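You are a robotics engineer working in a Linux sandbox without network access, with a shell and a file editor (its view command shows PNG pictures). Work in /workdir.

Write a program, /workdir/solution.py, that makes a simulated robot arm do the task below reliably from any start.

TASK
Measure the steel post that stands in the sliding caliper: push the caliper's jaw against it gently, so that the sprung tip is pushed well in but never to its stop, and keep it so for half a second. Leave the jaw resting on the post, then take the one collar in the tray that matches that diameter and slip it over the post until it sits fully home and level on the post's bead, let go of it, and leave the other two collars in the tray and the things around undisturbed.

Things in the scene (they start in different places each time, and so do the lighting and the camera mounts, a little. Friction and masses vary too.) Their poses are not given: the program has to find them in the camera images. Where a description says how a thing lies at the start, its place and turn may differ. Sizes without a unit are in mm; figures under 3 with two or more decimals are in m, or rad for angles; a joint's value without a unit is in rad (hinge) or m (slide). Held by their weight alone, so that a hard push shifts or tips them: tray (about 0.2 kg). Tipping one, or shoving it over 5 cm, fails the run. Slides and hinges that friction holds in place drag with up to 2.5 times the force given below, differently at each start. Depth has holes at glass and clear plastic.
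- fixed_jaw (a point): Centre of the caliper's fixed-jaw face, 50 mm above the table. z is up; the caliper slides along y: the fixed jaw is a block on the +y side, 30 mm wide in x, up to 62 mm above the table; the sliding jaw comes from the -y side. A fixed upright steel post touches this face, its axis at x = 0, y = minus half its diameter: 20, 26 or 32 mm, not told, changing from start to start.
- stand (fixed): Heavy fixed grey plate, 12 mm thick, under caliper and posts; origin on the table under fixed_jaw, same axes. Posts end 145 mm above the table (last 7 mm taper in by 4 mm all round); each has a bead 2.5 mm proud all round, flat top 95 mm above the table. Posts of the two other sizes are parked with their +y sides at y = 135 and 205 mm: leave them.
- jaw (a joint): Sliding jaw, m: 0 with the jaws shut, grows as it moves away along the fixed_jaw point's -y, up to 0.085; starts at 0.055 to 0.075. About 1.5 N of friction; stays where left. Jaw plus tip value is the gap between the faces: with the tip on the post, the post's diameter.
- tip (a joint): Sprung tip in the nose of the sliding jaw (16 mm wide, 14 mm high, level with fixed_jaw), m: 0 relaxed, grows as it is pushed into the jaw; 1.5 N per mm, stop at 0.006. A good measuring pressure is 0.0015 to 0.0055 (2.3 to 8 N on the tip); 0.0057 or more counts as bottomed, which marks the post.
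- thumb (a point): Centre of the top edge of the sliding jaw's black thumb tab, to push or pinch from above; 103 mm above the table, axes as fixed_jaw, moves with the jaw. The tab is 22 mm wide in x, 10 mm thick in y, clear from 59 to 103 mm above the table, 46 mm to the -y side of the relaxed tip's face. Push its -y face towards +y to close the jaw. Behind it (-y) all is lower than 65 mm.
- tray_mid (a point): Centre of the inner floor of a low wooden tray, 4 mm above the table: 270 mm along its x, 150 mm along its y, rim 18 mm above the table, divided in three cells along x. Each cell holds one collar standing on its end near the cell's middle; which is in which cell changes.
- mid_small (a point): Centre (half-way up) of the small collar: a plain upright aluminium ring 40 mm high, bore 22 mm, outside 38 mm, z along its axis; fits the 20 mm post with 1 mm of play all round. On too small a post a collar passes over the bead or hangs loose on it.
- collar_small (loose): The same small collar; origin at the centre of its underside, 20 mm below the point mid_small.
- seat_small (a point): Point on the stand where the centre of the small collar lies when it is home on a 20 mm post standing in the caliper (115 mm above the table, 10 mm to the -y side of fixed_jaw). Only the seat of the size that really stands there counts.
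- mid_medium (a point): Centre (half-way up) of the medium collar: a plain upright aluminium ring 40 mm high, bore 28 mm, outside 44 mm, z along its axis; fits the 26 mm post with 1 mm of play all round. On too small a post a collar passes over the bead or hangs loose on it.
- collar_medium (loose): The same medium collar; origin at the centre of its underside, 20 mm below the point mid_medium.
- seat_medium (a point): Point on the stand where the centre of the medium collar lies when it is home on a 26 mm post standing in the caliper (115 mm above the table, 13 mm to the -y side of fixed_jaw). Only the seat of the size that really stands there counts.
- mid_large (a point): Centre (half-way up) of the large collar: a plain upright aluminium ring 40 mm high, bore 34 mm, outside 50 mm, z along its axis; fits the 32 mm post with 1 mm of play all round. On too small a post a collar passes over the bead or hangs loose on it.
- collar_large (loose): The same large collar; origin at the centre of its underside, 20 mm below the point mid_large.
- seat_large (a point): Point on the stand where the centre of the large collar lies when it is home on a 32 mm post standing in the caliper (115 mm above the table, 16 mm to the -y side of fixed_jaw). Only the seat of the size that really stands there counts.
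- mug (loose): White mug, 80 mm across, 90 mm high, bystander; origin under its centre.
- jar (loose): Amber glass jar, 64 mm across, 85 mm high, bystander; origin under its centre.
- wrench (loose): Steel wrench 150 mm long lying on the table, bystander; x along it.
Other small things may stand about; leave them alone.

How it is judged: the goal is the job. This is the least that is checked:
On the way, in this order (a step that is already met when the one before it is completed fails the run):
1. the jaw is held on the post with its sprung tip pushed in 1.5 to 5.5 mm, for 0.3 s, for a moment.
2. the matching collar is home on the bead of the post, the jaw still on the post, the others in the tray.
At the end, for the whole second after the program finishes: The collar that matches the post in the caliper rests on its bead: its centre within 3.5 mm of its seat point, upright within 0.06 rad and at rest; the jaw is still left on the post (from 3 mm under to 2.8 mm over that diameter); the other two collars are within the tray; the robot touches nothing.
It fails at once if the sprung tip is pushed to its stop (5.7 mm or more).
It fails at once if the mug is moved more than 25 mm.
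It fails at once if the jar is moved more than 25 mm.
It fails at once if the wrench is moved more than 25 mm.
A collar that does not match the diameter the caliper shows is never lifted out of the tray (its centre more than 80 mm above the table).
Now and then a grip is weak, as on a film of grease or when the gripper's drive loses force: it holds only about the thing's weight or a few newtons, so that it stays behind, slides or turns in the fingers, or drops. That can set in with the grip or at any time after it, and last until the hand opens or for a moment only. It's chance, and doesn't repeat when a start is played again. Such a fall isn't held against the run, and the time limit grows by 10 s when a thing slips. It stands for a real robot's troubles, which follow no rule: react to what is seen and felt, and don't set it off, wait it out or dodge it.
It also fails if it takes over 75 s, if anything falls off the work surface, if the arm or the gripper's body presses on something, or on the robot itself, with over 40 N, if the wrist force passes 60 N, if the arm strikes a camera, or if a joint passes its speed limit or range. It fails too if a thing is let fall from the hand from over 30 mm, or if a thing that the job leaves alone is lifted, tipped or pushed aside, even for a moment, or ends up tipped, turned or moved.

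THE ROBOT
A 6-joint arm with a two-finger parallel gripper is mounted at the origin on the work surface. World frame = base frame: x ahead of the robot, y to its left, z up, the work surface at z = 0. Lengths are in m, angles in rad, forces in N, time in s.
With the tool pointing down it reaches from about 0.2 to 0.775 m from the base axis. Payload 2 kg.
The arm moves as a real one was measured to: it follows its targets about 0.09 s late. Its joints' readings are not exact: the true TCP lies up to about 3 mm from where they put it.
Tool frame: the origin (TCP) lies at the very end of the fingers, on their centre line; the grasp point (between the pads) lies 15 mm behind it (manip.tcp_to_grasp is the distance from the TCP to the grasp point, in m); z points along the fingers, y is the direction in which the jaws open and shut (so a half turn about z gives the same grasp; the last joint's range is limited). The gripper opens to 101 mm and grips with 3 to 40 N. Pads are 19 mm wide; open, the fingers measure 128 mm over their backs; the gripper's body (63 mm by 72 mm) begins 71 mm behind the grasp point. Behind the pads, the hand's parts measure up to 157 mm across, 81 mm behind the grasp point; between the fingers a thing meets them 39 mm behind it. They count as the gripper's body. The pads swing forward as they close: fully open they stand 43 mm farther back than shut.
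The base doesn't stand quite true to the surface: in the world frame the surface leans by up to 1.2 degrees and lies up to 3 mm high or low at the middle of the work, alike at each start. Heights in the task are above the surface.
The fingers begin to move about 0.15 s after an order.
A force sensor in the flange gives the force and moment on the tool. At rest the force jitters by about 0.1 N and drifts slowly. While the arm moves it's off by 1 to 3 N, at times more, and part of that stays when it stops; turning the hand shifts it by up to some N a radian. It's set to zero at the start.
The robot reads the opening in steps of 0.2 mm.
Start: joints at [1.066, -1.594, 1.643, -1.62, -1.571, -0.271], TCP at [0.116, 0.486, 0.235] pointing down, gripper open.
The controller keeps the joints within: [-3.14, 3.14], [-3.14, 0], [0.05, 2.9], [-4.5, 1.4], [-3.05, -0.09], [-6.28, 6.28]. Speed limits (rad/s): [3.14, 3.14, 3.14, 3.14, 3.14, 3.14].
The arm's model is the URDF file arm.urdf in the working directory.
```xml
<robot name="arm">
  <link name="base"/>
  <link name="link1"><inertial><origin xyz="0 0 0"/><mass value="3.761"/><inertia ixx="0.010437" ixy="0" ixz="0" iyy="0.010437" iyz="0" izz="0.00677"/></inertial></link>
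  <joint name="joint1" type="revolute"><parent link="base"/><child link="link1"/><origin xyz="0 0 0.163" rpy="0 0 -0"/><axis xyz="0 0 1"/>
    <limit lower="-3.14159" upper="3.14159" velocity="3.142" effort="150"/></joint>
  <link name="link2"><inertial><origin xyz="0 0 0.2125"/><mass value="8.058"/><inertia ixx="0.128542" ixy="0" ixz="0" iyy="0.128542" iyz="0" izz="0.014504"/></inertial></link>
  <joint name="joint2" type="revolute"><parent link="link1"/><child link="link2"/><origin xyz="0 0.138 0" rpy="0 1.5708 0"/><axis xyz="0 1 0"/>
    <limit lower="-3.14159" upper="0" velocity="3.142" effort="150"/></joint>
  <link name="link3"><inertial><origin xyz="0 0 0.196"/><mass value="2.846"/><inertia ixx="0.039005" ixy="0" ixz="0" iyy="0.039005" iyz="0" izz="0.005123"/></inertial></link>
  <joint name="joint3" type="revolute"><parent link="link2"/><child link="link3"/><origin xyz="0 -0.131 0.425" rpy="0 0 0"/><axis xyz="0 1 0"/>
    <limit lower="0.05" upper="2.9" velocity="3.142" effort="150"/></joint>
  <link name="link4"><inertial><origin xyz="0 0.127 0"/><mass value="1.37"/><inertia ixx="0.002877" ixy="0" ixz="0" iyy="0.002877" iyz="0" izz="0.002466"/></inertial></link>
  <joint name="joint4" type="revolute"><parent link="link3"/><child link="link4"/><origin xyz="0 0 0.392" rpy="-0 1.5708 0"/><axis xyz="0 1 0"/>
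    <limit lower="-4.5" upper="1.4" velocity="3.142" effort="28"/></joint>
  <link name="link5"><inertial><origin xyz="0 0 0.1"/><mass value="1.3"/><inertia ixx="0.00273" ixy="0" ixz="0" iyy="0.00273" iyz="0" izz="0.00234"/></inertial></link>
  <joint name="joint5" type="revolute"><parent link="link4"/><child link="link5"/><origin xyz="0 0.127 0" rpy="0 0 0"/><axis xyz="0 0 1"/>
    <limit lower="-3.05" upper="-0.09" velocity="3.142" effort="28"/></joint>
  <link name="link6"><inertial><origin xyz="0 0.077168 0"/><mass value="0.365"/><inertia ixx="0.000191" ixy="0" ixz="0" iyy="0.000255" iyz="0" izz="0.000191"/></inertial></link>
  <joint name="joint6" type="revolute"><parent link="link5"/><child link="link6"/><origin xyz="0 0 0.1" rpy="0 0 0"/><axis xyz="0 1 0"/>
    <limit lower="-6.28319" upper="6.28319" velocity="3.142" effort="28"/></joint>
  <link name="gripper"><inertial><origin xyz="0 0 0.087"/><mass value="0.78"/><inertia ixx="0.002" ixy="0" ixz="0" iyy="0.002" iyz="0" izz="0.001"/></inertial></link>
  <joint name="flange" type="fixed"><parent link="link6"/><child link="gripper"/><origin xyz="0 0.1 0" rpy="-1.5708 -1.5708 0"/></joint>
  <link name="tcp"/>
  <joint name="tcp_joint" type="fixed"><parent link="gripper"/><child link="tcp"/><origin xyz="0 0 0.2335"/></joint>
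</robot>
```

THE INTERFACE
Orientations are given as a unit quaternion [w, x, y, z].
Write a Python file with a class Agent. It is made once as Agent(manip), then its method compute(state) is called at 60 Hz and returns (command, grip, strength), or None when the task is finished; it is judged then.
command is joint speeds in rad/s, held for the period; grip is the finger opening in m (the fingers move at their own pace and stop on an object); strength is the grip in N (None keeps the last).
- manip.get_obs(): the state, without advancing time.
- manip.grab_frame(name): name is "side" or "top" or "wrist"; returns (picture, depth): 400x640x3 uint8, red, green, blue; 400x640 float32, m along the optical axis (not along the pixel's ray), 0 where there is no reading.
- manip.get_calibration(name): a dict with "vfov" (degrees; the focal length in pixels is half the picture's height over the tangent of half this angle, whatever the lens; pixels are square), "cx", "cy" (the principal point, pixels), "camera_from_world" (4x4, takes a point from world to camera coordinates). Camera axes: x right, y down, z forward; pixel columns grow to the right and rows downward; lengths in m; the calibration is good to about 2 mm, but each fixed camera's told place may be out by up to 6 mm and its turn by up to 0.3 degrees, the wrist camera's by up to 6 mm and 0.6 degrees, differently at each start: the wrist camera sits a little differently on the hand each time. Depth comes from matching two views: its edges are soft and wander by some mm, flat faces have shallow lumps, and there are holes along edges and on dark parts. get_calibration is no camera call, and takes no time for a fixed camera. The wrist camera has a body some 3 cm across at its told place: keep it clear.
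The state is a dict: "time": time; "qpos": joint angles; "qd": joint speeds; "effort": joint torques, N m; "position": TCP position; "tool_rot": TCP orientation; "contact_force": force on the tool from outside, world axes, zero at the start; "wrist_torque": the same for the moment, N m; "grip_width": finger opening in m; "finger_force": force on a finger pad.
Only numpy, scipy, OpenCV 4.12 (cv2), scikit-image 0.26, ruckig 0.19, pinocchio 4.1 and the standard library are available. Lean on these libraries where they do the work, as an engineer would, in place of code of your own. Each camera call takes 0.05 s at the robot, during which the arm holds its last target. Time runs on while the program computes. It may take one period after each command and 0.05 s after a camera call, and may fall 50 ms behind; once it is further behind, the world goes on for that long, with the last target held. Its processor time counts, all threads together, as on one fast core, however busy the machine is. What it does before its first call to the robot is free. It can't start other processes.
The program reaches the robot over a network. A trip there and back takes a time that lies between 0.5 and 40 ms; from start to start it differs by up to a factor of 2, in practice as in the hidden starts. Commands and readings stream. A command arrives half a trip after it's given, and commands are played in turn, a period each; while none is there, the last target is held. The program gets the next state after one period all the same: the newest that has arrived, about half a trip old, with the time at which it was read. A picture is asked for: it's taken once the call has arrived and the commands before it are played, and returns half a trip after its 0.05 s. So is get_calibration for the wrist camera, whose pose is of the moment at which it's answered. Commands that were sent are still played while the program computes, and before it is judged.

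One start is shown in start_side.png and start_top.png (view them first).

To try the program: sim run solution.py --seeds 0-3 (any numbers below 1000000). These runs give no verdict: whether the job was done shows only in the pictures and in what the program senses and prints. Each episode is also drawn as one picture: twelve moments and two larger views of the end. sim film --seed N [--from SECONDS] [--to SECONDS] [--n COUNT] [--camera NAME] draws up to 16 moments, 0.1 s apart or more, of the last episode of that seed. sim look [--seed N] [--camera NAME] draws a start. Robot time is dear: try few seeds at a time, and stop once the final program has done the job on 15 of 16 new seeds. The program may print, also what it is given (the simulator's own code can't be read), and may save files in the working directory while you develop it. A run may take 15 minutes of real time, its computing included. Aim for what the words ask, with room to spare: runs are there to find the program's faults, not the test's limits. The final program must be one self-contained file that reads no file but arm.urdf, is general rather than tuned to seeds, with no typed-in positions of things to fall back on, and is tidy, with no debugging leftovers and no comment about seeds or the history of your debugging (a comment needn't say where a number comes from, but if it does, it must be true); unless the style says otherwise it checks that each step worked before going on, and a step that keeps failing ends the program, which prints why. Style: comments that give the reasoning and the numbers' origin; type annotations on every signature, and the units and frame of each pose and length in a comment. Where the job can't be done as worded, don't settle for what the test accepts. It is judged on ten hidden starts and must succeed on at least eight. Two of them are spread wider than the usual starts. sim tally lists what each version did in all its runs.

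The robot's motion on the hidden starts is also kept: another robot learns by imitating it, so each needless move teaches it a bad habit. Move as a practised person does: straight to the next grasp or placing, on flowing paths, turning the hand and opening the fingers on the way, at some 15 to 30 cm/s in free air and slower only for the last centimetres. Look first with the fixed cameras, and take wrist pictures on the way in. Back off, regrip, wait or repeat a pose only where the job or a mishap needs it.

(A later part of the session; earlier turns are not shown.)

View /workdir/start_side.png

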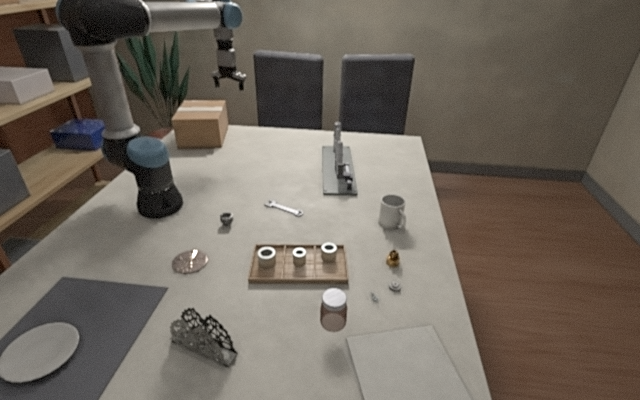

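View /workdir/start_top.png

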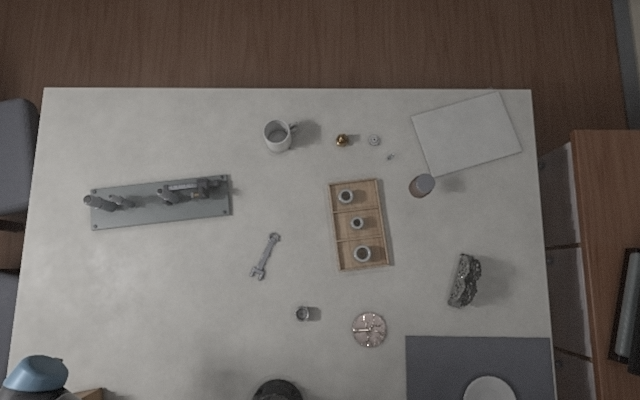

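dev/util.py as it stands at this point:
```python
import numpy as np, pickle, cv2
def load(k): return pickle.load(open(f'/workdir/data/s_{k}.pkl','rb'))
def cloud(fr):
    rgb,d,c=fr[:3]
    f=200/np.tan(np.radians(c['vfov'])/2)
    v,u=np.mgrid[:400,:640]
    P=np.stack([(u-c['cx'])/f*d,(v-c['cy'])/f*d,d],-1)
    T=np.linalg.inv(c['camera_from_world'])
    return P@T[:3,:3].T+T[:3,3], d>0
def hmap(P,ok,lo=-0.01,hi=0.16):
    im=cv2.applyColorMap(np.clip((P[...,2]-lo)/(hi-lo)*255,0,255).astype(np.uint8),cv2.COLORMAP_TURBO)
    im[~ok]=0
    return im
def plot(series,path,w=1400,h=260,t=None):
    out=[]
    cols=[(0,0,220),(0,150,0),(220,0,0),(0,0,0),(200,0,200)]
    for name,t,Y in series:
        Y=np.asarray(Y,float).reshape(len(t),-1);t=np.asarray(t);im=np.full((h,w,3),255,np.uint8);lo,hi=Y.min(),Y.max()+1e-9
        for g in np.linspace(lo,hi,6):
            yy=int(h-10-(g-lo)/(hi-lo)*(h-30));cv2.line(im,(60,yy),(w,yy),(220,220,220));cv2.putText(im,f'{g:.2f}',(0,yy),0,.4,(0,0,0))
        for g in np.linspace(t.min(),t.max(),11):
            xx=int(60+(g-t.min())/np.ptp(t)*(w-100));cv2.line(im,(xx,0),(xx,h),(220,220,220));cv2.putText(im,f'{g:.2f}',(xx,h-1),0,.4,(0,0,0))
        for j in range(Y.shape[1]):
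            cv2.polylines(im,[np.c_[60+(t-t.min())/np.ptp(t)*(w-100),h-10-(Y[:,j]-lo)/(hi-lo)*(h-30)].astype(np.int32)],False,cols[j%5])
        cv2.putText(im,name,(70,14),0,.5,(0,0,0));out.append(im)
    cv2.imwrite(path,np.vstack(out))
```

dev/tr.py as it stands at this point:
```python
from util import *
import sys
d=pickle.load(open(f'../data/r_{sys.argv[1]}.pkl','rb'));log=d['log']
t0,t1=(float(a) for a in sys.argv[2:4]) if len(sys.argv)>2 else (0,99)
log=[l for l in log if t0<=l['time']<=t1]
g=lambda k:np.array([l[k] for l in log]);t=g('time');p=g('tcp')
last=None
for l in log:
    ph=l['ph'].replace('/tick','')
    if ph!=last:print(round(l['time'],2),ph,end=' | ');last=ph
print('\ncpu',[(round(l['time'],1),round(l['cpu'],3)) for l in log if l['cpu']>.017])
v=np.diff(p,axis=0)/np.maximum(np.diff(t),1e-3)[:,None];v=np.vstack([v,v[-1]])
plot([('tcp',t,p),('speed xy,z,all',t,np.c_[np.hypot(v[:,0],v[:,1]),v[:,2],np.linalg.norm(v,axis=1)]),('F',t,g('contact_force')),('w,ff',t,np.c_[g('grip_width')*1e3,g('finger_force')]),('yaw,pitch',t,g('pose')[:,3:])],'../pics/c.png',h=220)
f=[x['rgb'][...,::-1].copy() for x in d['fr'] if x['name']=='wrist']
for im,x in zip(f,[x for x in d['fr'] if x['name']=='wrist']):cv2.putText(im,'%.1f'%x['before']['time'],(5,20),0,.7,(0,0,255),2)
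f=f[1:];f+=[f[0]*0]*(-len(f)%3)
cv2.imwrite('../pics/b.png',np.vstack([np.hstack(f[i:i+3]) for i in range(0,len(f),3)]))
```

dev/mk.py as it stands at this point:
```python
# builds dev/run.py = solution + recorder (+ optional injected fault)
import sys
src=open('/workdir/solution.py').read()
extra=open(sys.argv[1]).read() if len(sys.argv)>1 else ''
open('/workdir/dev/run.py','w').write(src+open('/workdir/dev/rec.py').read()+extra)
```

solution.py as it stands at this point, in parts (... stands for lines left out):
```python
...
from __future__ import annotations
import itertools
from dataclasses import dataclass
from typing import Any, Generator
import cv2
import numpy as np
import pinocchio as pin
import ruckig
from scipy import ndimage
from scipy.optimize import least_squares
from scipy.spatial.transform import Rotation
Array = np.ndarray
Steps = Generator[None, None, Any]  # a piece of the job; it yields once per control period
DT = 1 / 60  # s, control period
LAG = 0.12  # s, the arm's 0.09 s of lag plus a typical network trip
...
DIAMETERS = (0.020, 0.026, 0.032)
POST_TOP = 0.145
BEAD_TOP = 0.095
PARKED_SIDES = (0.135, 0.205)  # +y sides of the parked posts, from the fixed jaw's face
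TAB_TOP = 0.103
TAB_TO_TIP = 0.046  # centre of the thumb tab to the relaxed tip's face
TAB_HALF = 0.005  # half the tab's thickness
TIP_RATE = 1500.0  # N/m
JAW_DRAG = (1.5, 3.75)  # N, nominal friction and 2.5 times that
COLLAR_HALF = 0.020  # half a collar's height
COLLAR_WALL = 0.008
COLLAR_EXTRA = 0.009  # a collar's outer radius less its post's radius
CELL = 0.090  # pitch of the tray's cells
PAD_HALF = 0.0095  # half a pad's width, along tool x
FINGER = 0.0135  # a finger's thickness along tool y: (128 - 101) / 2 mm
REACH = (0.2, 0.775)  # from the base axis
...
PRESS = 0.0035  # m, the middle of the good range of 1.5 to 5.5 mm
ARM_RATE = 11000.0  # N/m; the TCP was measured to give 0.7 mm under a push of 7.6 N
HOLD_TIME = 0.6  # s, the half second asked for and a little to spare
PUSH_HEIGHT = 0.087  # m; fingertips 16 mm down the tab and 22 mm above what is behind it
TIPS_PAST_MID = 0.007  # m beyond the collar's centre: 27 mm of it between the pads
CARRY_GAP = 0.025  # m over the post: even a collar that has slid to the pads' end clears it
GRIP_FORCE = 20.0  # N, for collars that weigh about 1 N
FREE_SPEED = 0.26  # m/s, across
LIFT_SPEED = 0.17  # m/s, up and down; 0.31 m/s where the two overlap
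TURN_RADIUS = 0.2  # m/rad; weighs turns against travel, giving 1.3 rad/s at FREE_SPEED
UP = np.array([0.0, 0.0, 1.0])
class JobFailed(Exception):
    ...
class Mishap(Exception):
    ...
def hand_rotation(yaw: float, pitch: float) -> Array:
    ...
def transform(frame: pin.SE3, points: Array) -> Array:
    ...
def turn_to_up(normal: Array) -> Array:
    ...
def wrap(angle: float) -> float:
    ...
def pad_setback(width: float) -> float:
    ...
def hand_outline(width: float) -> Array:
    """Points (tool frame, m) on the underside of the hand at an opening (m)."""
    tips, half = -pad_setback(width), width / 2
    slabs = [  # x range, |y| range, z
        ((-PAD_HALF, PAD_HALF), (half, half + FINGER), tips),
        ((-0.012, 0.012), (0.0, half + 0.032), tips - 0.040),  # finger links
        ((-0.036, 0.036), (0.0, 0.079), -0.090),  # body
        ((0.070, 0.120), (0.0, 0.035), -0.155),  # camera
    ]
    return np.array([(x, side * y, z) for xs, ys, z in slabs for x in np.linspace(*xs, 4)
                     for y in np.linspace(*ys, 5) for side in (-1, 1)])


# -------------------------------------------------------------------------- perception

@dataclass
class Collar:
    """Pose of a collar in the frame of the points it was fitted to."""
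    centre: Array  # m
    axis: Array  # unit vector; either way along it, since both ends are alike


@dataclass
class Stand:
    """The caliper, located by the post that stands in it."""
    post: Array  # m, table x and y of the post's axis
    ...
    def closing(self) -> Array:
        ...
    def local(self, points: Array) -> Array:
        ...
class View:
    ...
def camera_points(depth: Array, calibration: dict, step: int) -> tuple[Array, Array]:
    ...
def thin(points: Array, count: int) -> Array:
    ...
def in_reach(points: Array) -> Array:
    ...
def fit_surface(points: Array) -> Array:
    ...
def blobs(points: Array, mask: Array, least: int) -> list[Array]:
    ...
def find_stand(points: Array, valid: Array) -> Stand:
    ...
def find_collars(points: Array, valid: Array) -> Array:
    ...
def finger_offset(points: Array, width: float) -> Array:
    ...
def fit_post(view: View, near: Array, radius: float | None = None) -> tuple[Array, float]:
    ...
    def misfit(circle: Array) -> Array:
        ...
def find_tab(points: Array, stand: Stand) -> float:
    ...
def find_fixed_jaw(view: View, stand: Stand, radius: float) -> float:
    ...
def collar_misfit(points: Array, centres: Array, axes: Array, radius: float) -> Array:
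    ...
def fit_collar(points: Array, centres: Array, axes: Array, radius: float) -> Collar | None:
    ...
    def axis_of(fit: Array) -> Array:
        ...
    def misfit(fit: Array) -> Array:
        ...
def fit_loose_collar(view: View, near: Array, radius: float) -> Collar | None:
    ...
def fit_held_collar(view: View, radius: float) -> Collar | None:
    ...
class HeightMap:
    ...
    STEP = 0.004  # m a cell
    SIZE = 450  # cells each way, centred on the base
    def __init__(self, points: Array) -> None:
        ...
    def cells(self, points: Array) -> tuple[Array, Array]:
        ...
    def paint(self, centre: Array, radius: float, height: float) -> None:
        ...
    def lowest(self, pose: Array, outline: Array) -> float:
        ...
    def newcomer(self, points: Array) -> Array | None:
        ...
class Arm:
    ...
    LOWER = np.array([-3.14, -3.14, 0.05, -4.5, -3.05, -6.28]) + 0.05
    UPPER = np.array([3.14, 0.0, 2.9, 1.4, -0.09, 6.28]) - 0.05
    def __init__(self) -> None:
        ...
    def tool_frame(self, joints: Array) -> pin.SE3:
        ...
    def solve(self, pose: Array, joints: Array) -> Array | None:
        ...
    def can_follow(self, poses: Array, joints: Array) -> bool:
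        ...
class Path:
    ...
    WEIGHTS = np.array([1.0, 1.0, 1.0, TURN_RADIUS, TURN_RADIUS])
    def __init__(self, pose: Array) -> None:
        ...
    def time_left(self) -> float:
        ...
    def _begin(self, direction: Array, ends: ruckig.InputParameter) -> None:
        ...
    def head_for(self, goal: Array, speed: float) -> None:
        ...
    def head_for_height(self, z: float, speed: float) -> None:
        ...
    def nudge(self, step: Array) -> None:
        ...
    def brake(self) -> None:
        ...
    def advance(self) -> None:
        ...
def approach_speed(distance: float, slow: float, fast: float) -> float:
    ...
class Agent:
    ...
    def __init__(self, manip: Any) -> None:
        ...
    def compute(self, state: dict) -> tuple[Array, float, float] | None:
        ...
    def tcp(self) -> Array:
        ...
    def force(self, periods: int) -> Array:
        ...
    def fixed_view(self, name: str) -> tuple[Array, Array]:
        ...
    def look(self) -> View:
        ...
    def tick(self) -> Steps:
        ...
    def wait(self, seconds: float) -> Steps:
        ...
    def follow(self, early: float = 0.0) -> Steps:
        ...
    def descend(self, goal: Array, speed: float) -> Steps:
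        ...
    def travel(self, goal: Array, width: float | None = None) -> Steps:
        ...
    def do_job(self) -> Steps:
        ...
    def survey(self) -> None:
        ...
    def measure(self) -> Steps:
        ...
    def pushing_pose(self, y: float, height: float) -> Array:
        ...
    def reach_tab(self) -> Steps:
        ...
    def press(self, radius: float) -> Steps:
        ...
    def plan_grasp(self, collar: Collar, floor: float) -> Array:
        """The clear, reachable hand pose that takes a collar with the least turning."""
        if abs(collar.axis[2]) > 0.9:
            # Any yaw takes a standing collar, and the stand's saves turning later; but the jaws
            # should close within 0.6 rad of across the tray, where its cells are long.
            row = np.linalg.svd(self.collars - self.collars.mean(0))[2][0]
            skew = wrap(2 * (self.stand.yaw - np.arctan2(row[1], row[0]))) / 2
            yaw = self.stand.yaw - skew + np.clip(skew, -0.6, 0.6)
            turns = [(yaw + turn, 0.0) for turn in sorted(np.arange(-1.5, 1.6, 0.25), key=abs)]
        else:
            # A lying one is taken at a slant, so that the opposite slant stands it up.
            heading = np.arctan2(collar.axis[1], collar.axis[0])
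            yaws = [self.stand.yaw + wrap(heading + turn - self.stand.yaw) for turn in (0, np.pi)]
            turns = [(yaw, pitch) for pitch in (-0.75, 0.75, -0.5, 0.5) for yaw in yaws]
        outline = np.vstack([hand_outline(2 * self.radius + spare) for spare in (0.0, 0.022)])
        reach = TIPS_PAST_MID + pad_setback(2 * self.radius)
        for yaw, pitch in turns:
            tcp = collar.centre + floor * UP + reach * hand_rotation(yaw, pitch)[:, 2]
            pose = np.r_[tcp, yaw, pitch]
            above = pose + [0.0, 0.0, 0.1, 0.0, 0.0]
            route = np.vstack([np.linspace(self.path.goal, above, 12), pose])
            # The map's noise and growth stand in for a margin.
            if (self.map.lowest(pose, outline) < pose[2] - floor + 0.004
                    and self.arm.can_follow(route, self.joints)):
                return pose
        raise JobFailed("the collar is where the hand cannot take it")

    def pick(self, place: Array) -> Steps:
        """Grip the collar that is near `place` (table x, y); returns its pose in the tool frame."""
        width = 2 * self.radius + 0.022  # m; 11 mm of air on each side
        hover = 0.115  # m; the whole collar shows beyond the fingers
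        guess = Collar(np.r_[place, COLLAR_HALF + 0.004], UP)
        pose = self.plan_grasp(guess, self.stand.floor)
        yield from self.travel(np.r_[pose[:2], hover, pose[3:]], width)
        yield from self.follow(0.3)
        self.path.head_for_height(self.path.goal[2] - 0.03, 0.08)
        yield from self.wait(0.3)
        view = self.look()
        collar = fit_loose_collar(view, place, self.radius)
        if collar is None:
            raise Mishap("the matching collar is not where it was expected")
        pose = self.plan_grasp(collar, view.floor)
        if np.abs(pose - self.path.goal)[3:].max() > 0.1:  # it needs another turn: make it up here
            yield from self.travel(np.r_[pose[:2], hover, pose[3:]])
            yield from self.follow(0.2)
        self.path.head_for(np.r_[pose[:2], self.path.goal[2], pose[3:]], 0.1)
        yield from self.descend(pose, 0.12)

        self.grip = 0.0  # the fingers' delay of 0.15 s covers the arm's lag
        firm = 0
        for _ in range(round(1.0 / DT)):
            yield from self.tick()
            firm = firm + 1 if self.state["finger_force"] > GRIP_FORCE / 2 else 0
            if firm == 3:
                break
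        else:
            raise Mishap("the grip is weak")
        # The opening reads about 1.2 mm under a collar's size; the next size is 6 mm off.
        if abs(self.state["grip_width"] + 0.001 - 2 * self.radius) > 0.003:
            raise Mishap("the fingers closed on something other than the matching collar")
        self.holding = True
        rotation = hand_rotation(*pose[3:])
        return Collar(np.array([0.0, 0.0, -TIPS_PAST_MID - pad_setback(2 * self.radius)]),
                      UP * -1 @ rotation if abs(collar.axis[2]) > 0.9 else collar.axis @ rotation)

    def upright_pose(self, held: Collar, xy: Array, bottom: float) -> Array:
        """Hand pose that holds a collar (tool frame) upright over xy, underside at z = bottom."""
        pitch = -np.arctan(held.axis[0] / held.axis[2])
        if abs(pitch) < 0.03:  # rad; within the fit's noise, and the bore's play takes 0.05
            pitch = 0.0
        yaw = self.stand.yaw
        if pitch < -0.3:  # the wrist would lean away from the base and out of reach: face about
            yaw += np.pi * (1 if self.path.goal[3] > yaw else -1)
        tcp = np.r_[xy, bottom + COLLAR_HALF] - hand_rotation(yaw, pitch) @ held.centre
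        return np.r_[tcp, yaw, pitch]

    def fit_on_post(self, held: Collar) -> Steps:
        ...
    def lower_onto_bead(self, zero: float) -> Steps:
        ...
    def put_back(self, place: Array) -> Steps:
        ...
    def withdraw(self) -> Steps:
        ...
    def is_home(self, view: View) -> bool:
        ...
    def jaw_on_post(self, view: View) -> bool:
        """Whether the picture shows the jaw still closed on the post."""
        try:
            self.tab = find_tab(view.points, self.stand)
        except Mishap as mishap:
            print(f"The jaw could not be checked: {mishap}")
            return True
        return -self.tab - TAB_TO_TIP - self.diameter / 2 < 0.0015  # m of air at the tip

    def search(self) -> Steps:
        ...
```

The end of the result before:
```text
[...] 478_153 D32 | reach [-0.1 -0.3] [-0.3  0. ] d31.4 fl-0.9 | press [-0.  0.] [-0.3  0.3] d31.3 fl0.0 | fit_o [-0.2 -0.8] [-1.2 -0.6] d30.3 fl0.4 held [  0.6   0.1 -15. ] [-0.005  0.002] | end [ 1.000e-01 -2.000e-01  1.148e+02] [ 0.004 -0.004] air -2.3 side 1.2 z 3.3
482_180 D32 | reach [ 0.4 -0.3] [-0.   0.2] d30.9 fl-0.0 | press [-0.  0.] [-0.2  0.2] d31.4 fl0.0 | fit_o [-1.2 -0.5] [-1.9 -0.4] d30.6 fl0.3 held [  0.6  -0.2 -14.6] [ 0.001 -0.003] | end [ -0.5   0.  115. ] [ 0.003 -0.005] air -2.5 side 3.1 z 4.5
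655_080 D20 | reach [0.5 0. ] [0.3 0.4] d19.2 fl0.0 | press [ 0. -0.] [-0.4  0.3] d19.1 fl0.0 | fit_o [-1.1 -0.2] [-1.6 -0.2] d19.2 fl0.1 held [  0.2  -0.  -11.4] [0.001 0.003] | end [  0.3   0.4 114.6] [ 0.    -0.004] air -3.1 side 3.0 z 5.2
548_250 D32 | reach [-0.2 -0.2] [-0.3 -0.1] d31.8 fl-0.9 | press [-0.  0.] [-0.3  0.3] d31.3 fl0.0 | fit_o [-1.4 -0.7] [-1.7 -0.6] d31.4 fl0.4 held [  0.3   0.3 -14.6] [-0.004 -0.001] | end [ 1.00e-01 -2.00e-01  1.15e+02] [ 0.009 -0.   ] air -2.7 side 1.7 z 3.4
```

```bash
cd /workdir/dev; cat > fc.py <<'E'
from util import *
import glob,os
S=[]
for f in sorted(glob.glob('../data/r_*'),key=os.path.getmtime)[-8:]:
    d=pickle.load(open(f,'rb'));c=np.array([-np.sin(d['yaw']),np.cos(d['yaw'])])
    L=[l for l in d['log'] if l['ph'].startswith(('measure/press','measure/follow'))]
    y=np.array([(l['tcp'][:2]-d['post'])@c for l in L])*1e3+d['diameter']*500+64.5;F=np.array([-l['contact_force'][:2]@c for l in L]);F-=np.median(F[-8:])
    k=y>-8;S.append((f[10:17],y[k],F[k]))
plot(S[:4],'../pics/a.png',w=800,h=250);plot(S[4:],'../pics/b.png',w=800,h=250)
cv2.imwrite('../pics/a.png',np.hstack([cv2.imread('../pics/a.png'),cv2.imread('../pics/b.png')]))
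E
python3 fc.py; python3 tr.py 460_247
```

View /workdir/pics/a.png

View /workdir/pics/c.png

```text
0.0 measure/reach_tab/travel/wait | 0.44 measure/reach_tab/follow | 2.81 measure/reach_tab/wait | 3.11 measure/reach_tab/descend | 4.06 measure/press | 5.53 measure/press/follow | 5.72 measure/press/wait | 6.5 measure/follow | 6.92 pick/travel | 7.1 pick/travel/wait | 7.35 pick/follow | 8.58 pick/wait | 8.88 pick/descend | 9.93 pick | 10.33 fit_on_post/travel | 10.55 fit_on_post/follow | 12.67 fit_on_post/lower_onto_bead | 14.85 withdraw | 15.08 withdraw/follow | 15.82 withdraw/wait | 
cpu [(0.0, 0.174), (3.1, 0.046), (6.1, 0.027), (8.9, 0.036), (12.7, 0.045)]
```

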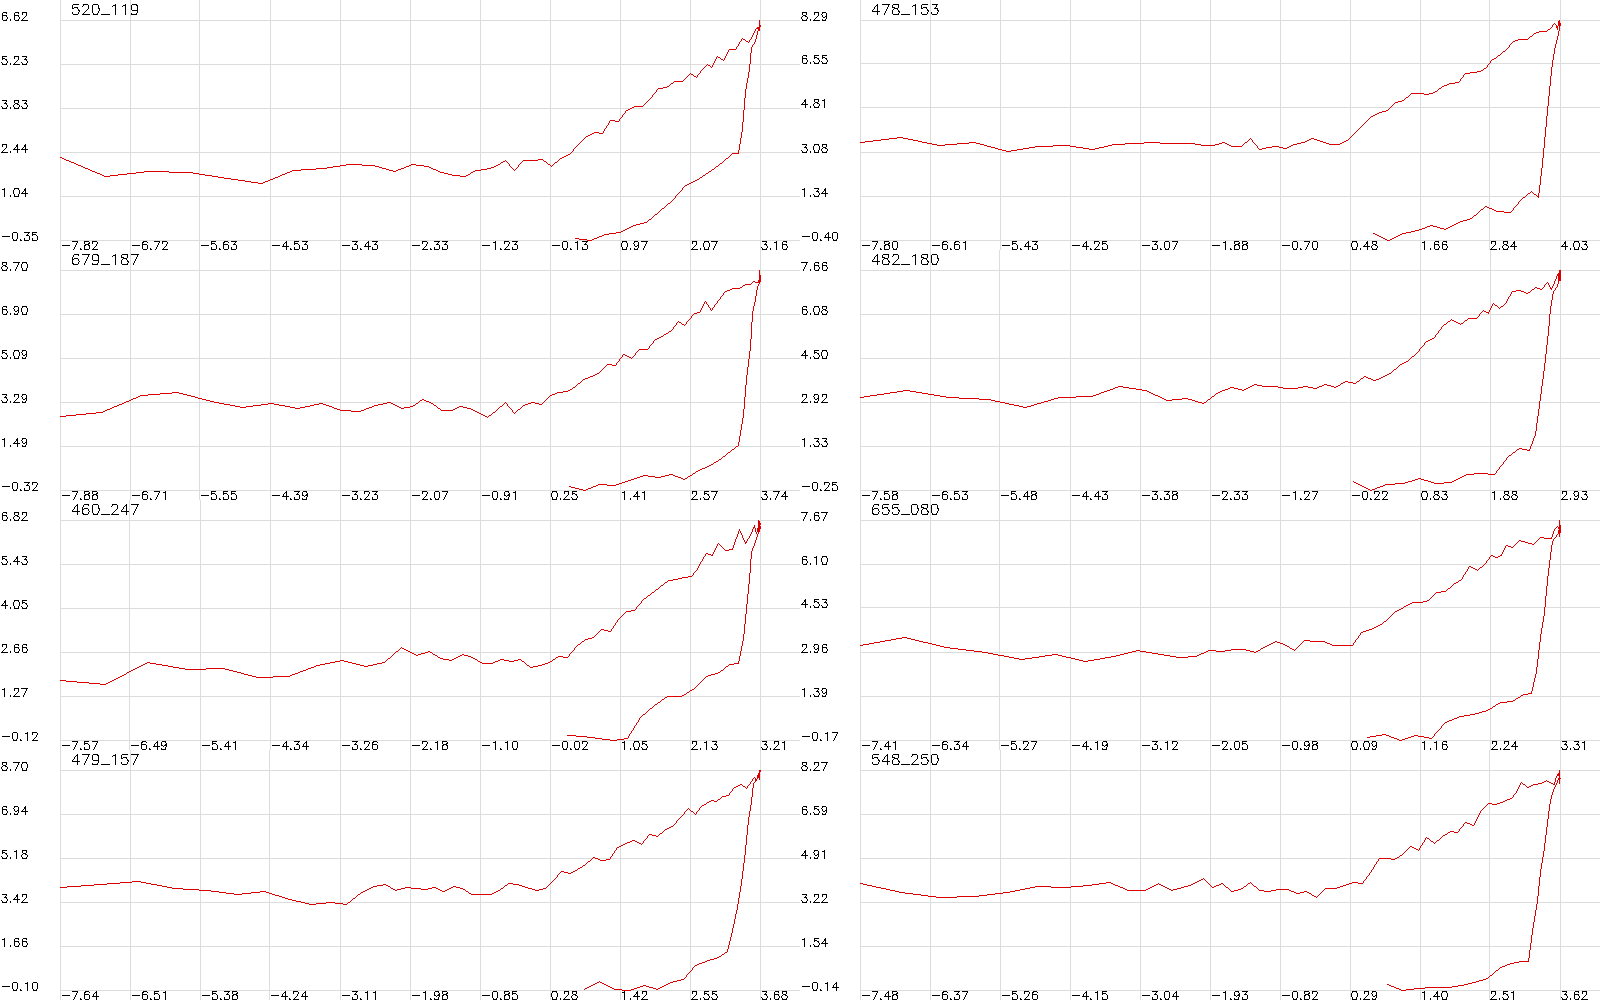

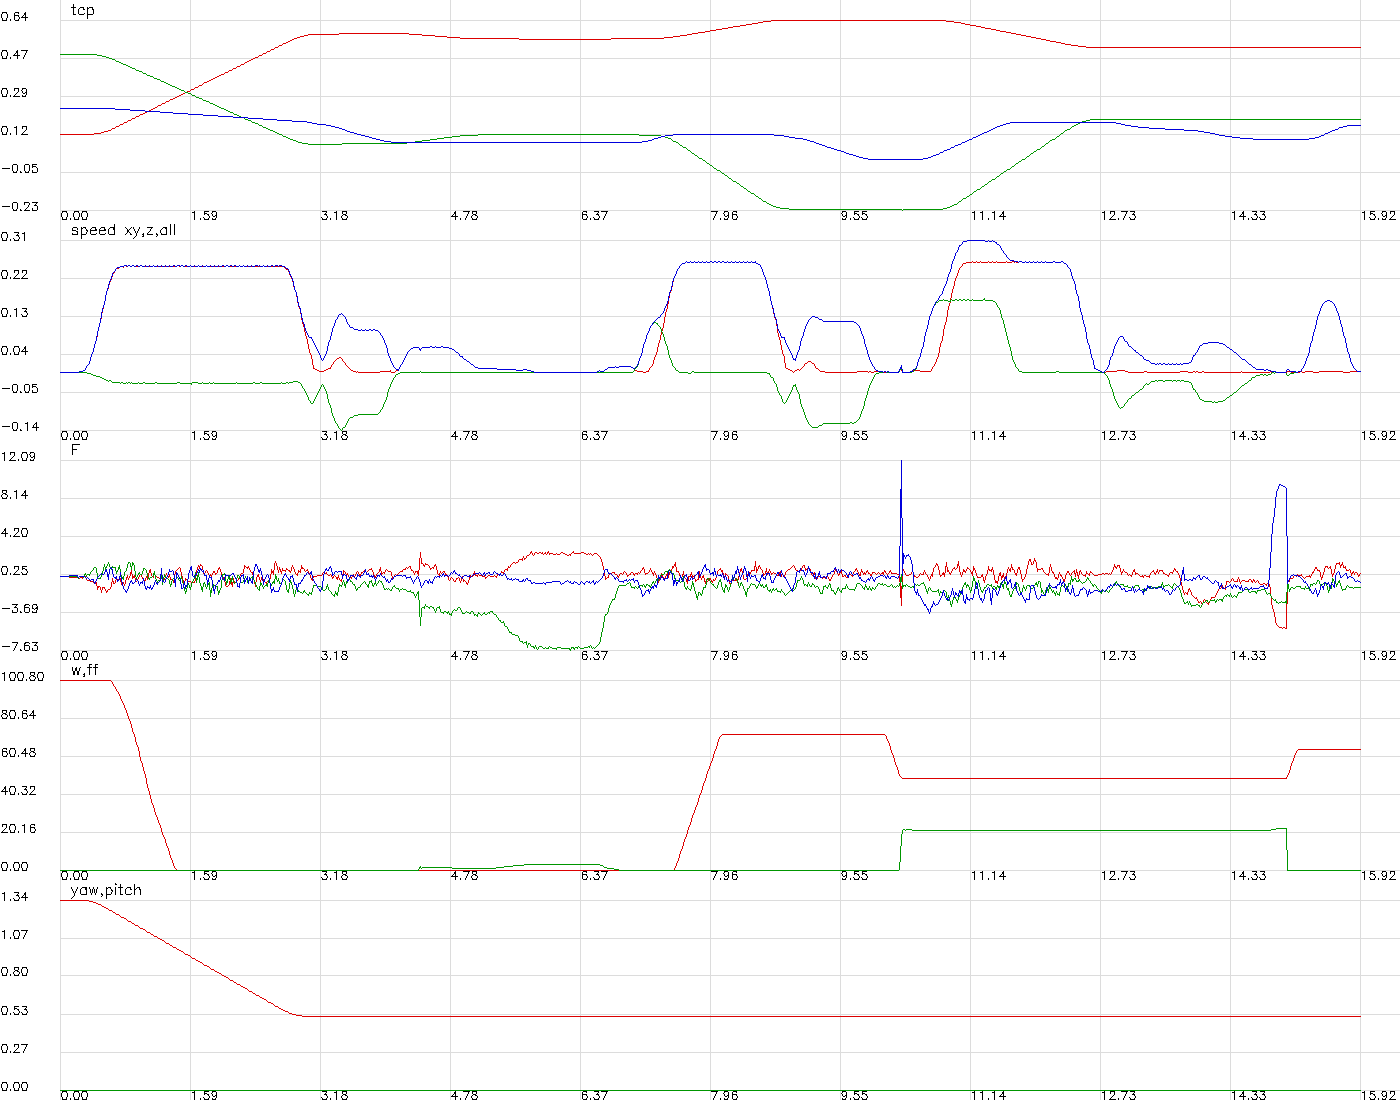

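```bash
cd /workdir; python3 - <<'E'
s=open('solution.py').read()
def rep(a,b):
    global s
    assert s.count(a)==1,a
    s=s.replace(a,b)
a=s.index("        self.grip = 0.0  # the fingers' delay");b=s.index("    def upright_pose")
s=s[:a]+'''        yield from self.grasp(width)
        axis = UP if collar.standing else collar.axis
        return Collar(-(TIPS_PAST_MID + pad_setback(2 * self.radius)) * UP, axis @ hand_rotation(*pose[3:]))

    def grasp(self, width: float) -> Steps:
        """Close on the collar from this opening (m), and check its size and the grip's force."""
        for _ in range(2):
            self.grip, firm = 0.0, 0  # the fingers' delay of 0.15 s covers the arm's lag
            for _ in range(round(0.8 / DT)):  # closing takes 0.35 s
                yield from self.tick()
                firm = firm + 1 if self.state["finger_force"] > GRIP_FORCE / 2 else 0
                if firm == 3:
                    break
            # The opening reads about 1 mm under a collar's size; the next size is 6 mm off.
            if abs(self.state["grip_width"] + 0.001 - 2 * self.radius) > 0.003:
                raise Mishap("the fingers closed on something other than the matching collar")
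            if firm == 3:
                self.holding = True
                return
            print("Mishap: the grip is weak")
            self.grip = width
            yield from self.wait(0.4)
        raise Mishap("the grip stays weak")

'''+s[b:]
rep("""since both ends are alike
""","""since both ends are alike

    @property
    def standing(self) -> bool:
        \"\"\"Whether its axis is near the frame's z.\"\"\"
        return bool(abs(self.axis[2]) > 0.9)
""")
rep("        if abs(collar.axis[2]) > 0.9:\n","        if collar.standing:\n")
rep("""        return -self.tab - TAB_TO_TIP - self.diameter / 2 < 0.0015  # m of air at the tip""",
"""        # Air at the tip, m. Seen from the post, the tab was measured to look 1 mm too near.
        return -self.tab - TAB_TO_TIP - self.diameter / 2 < 0.001""")
open('solution.py','w').write(s)
E
cat > dev/f_drop.py <<'E'

_A2=Agent
class Agent(_A2):
    n=0
    def hook(s,r):
        if s.holding and s.n==0:
            if not hasattr(s,'p0'): s.p0=s.tcp();s.frac=FRACS[int(abs(s.collars[0][0])*1e3)%len(FRACS)]
            f=np.linalg.norm(s.tcp()[:2]-s.p0[:2])/np.linalg.norm(s.stand.post-s.p0[:2])
            if f>=s.frac: s.n=1;print('INJECT drop at',s.frac,s.state['time'])
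        if 0<s.n<22:
            s.n+=1;return r[0],2*s.radius+0.003,r[2]
        return r
FRACS=[0.0,0.25,0.45,0.6]
E
python3 dev/mk.py dev/f_drop.py; sim run dev/run.py --seeds 0-3
```

```text
seed 0: ran (14.02 s, 0.06 s of it while the program computed)
  peaks (forces smoothed over 0.04 s; joint_speed as a share of its limit): {'wrist_N': 7.88, 'joint_speed': 0.18}
  printed:
    Tip held 3.0 mm in, against 3.4 N of jaw friction
    Caliper reads 26.1 mm; the camera sees 25.1 mm
    INJECT drop at 0.45 10.8917
    Mishap: the collar slipped out of the fingers
    Stopped: the collar is where the hand cannot take it
    key 498_192 t 12.59
seed 1: ran (14.81 s)
  peaks (forces smoothed over 0.04 s; joint_speed as a share of its limit): {'wrist_N': 8.18, 'joint_speed': 0.2}
  printed:
    Tip held 3.0 mm in, against 3.1 N of jaw friction
    Caliper reads 19.5 mm; the camera sees 19.0 mm
    INJECT drop at 0.6 11.9667
    Mishap: the collar slipped out of the fingers
    Stopped: the collar is where the hand cannot take it
    key 363_281 t 13.45
seed 2: ran (26.41 s, 0.06 s of it while the program computed)
  peaks (forces smoothed over 0.04 s; joint_speed as a share of its limit): {'wrist_N': 8.27, 'joint_speed': 0.69}
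  printed:
    Tip held 3.1 mm in, against 3.1 N of jaw friction
    Caliper reads 30.8 mm; the camera sees 32.1 mm
    INJECT drop at 0.6 11.35
    Mishap: the collar slipped out of the fingers
    Done: the collar is home on the 32 mm post
    key 479_157 t 24.98
seed 3: ran (22.22 s, 0.09 s of it while the program computed)
  peaks (forces smoothed over 0.04 s; joint_speed as a share of its limit): {'wrist_N': 10.93, 'joint_speed': 0.18}
  printed:
    Tip held 3.0 mm in, against 1.4 N of jaw friction
    Caliper reads 32.2 mm; the camera sees 31.1 mm
    INJECT drop at 0.0 10.3333
    Mishap: the collar slipped out of the fingers
    Done: the collar is home on the 32 mm post
    key 460_247 t 20.77
seed 0 drawn, picture: /workdir/pics/film_23_0.png
seed 1 drawn, picture: /workdir/pics/film_23_1.png
seed 2 drawn, picture: /workdir/pics/film_23_2.png
seed 3 drawn, picture: /workdir/pics/film_23_3.png
4 run
```

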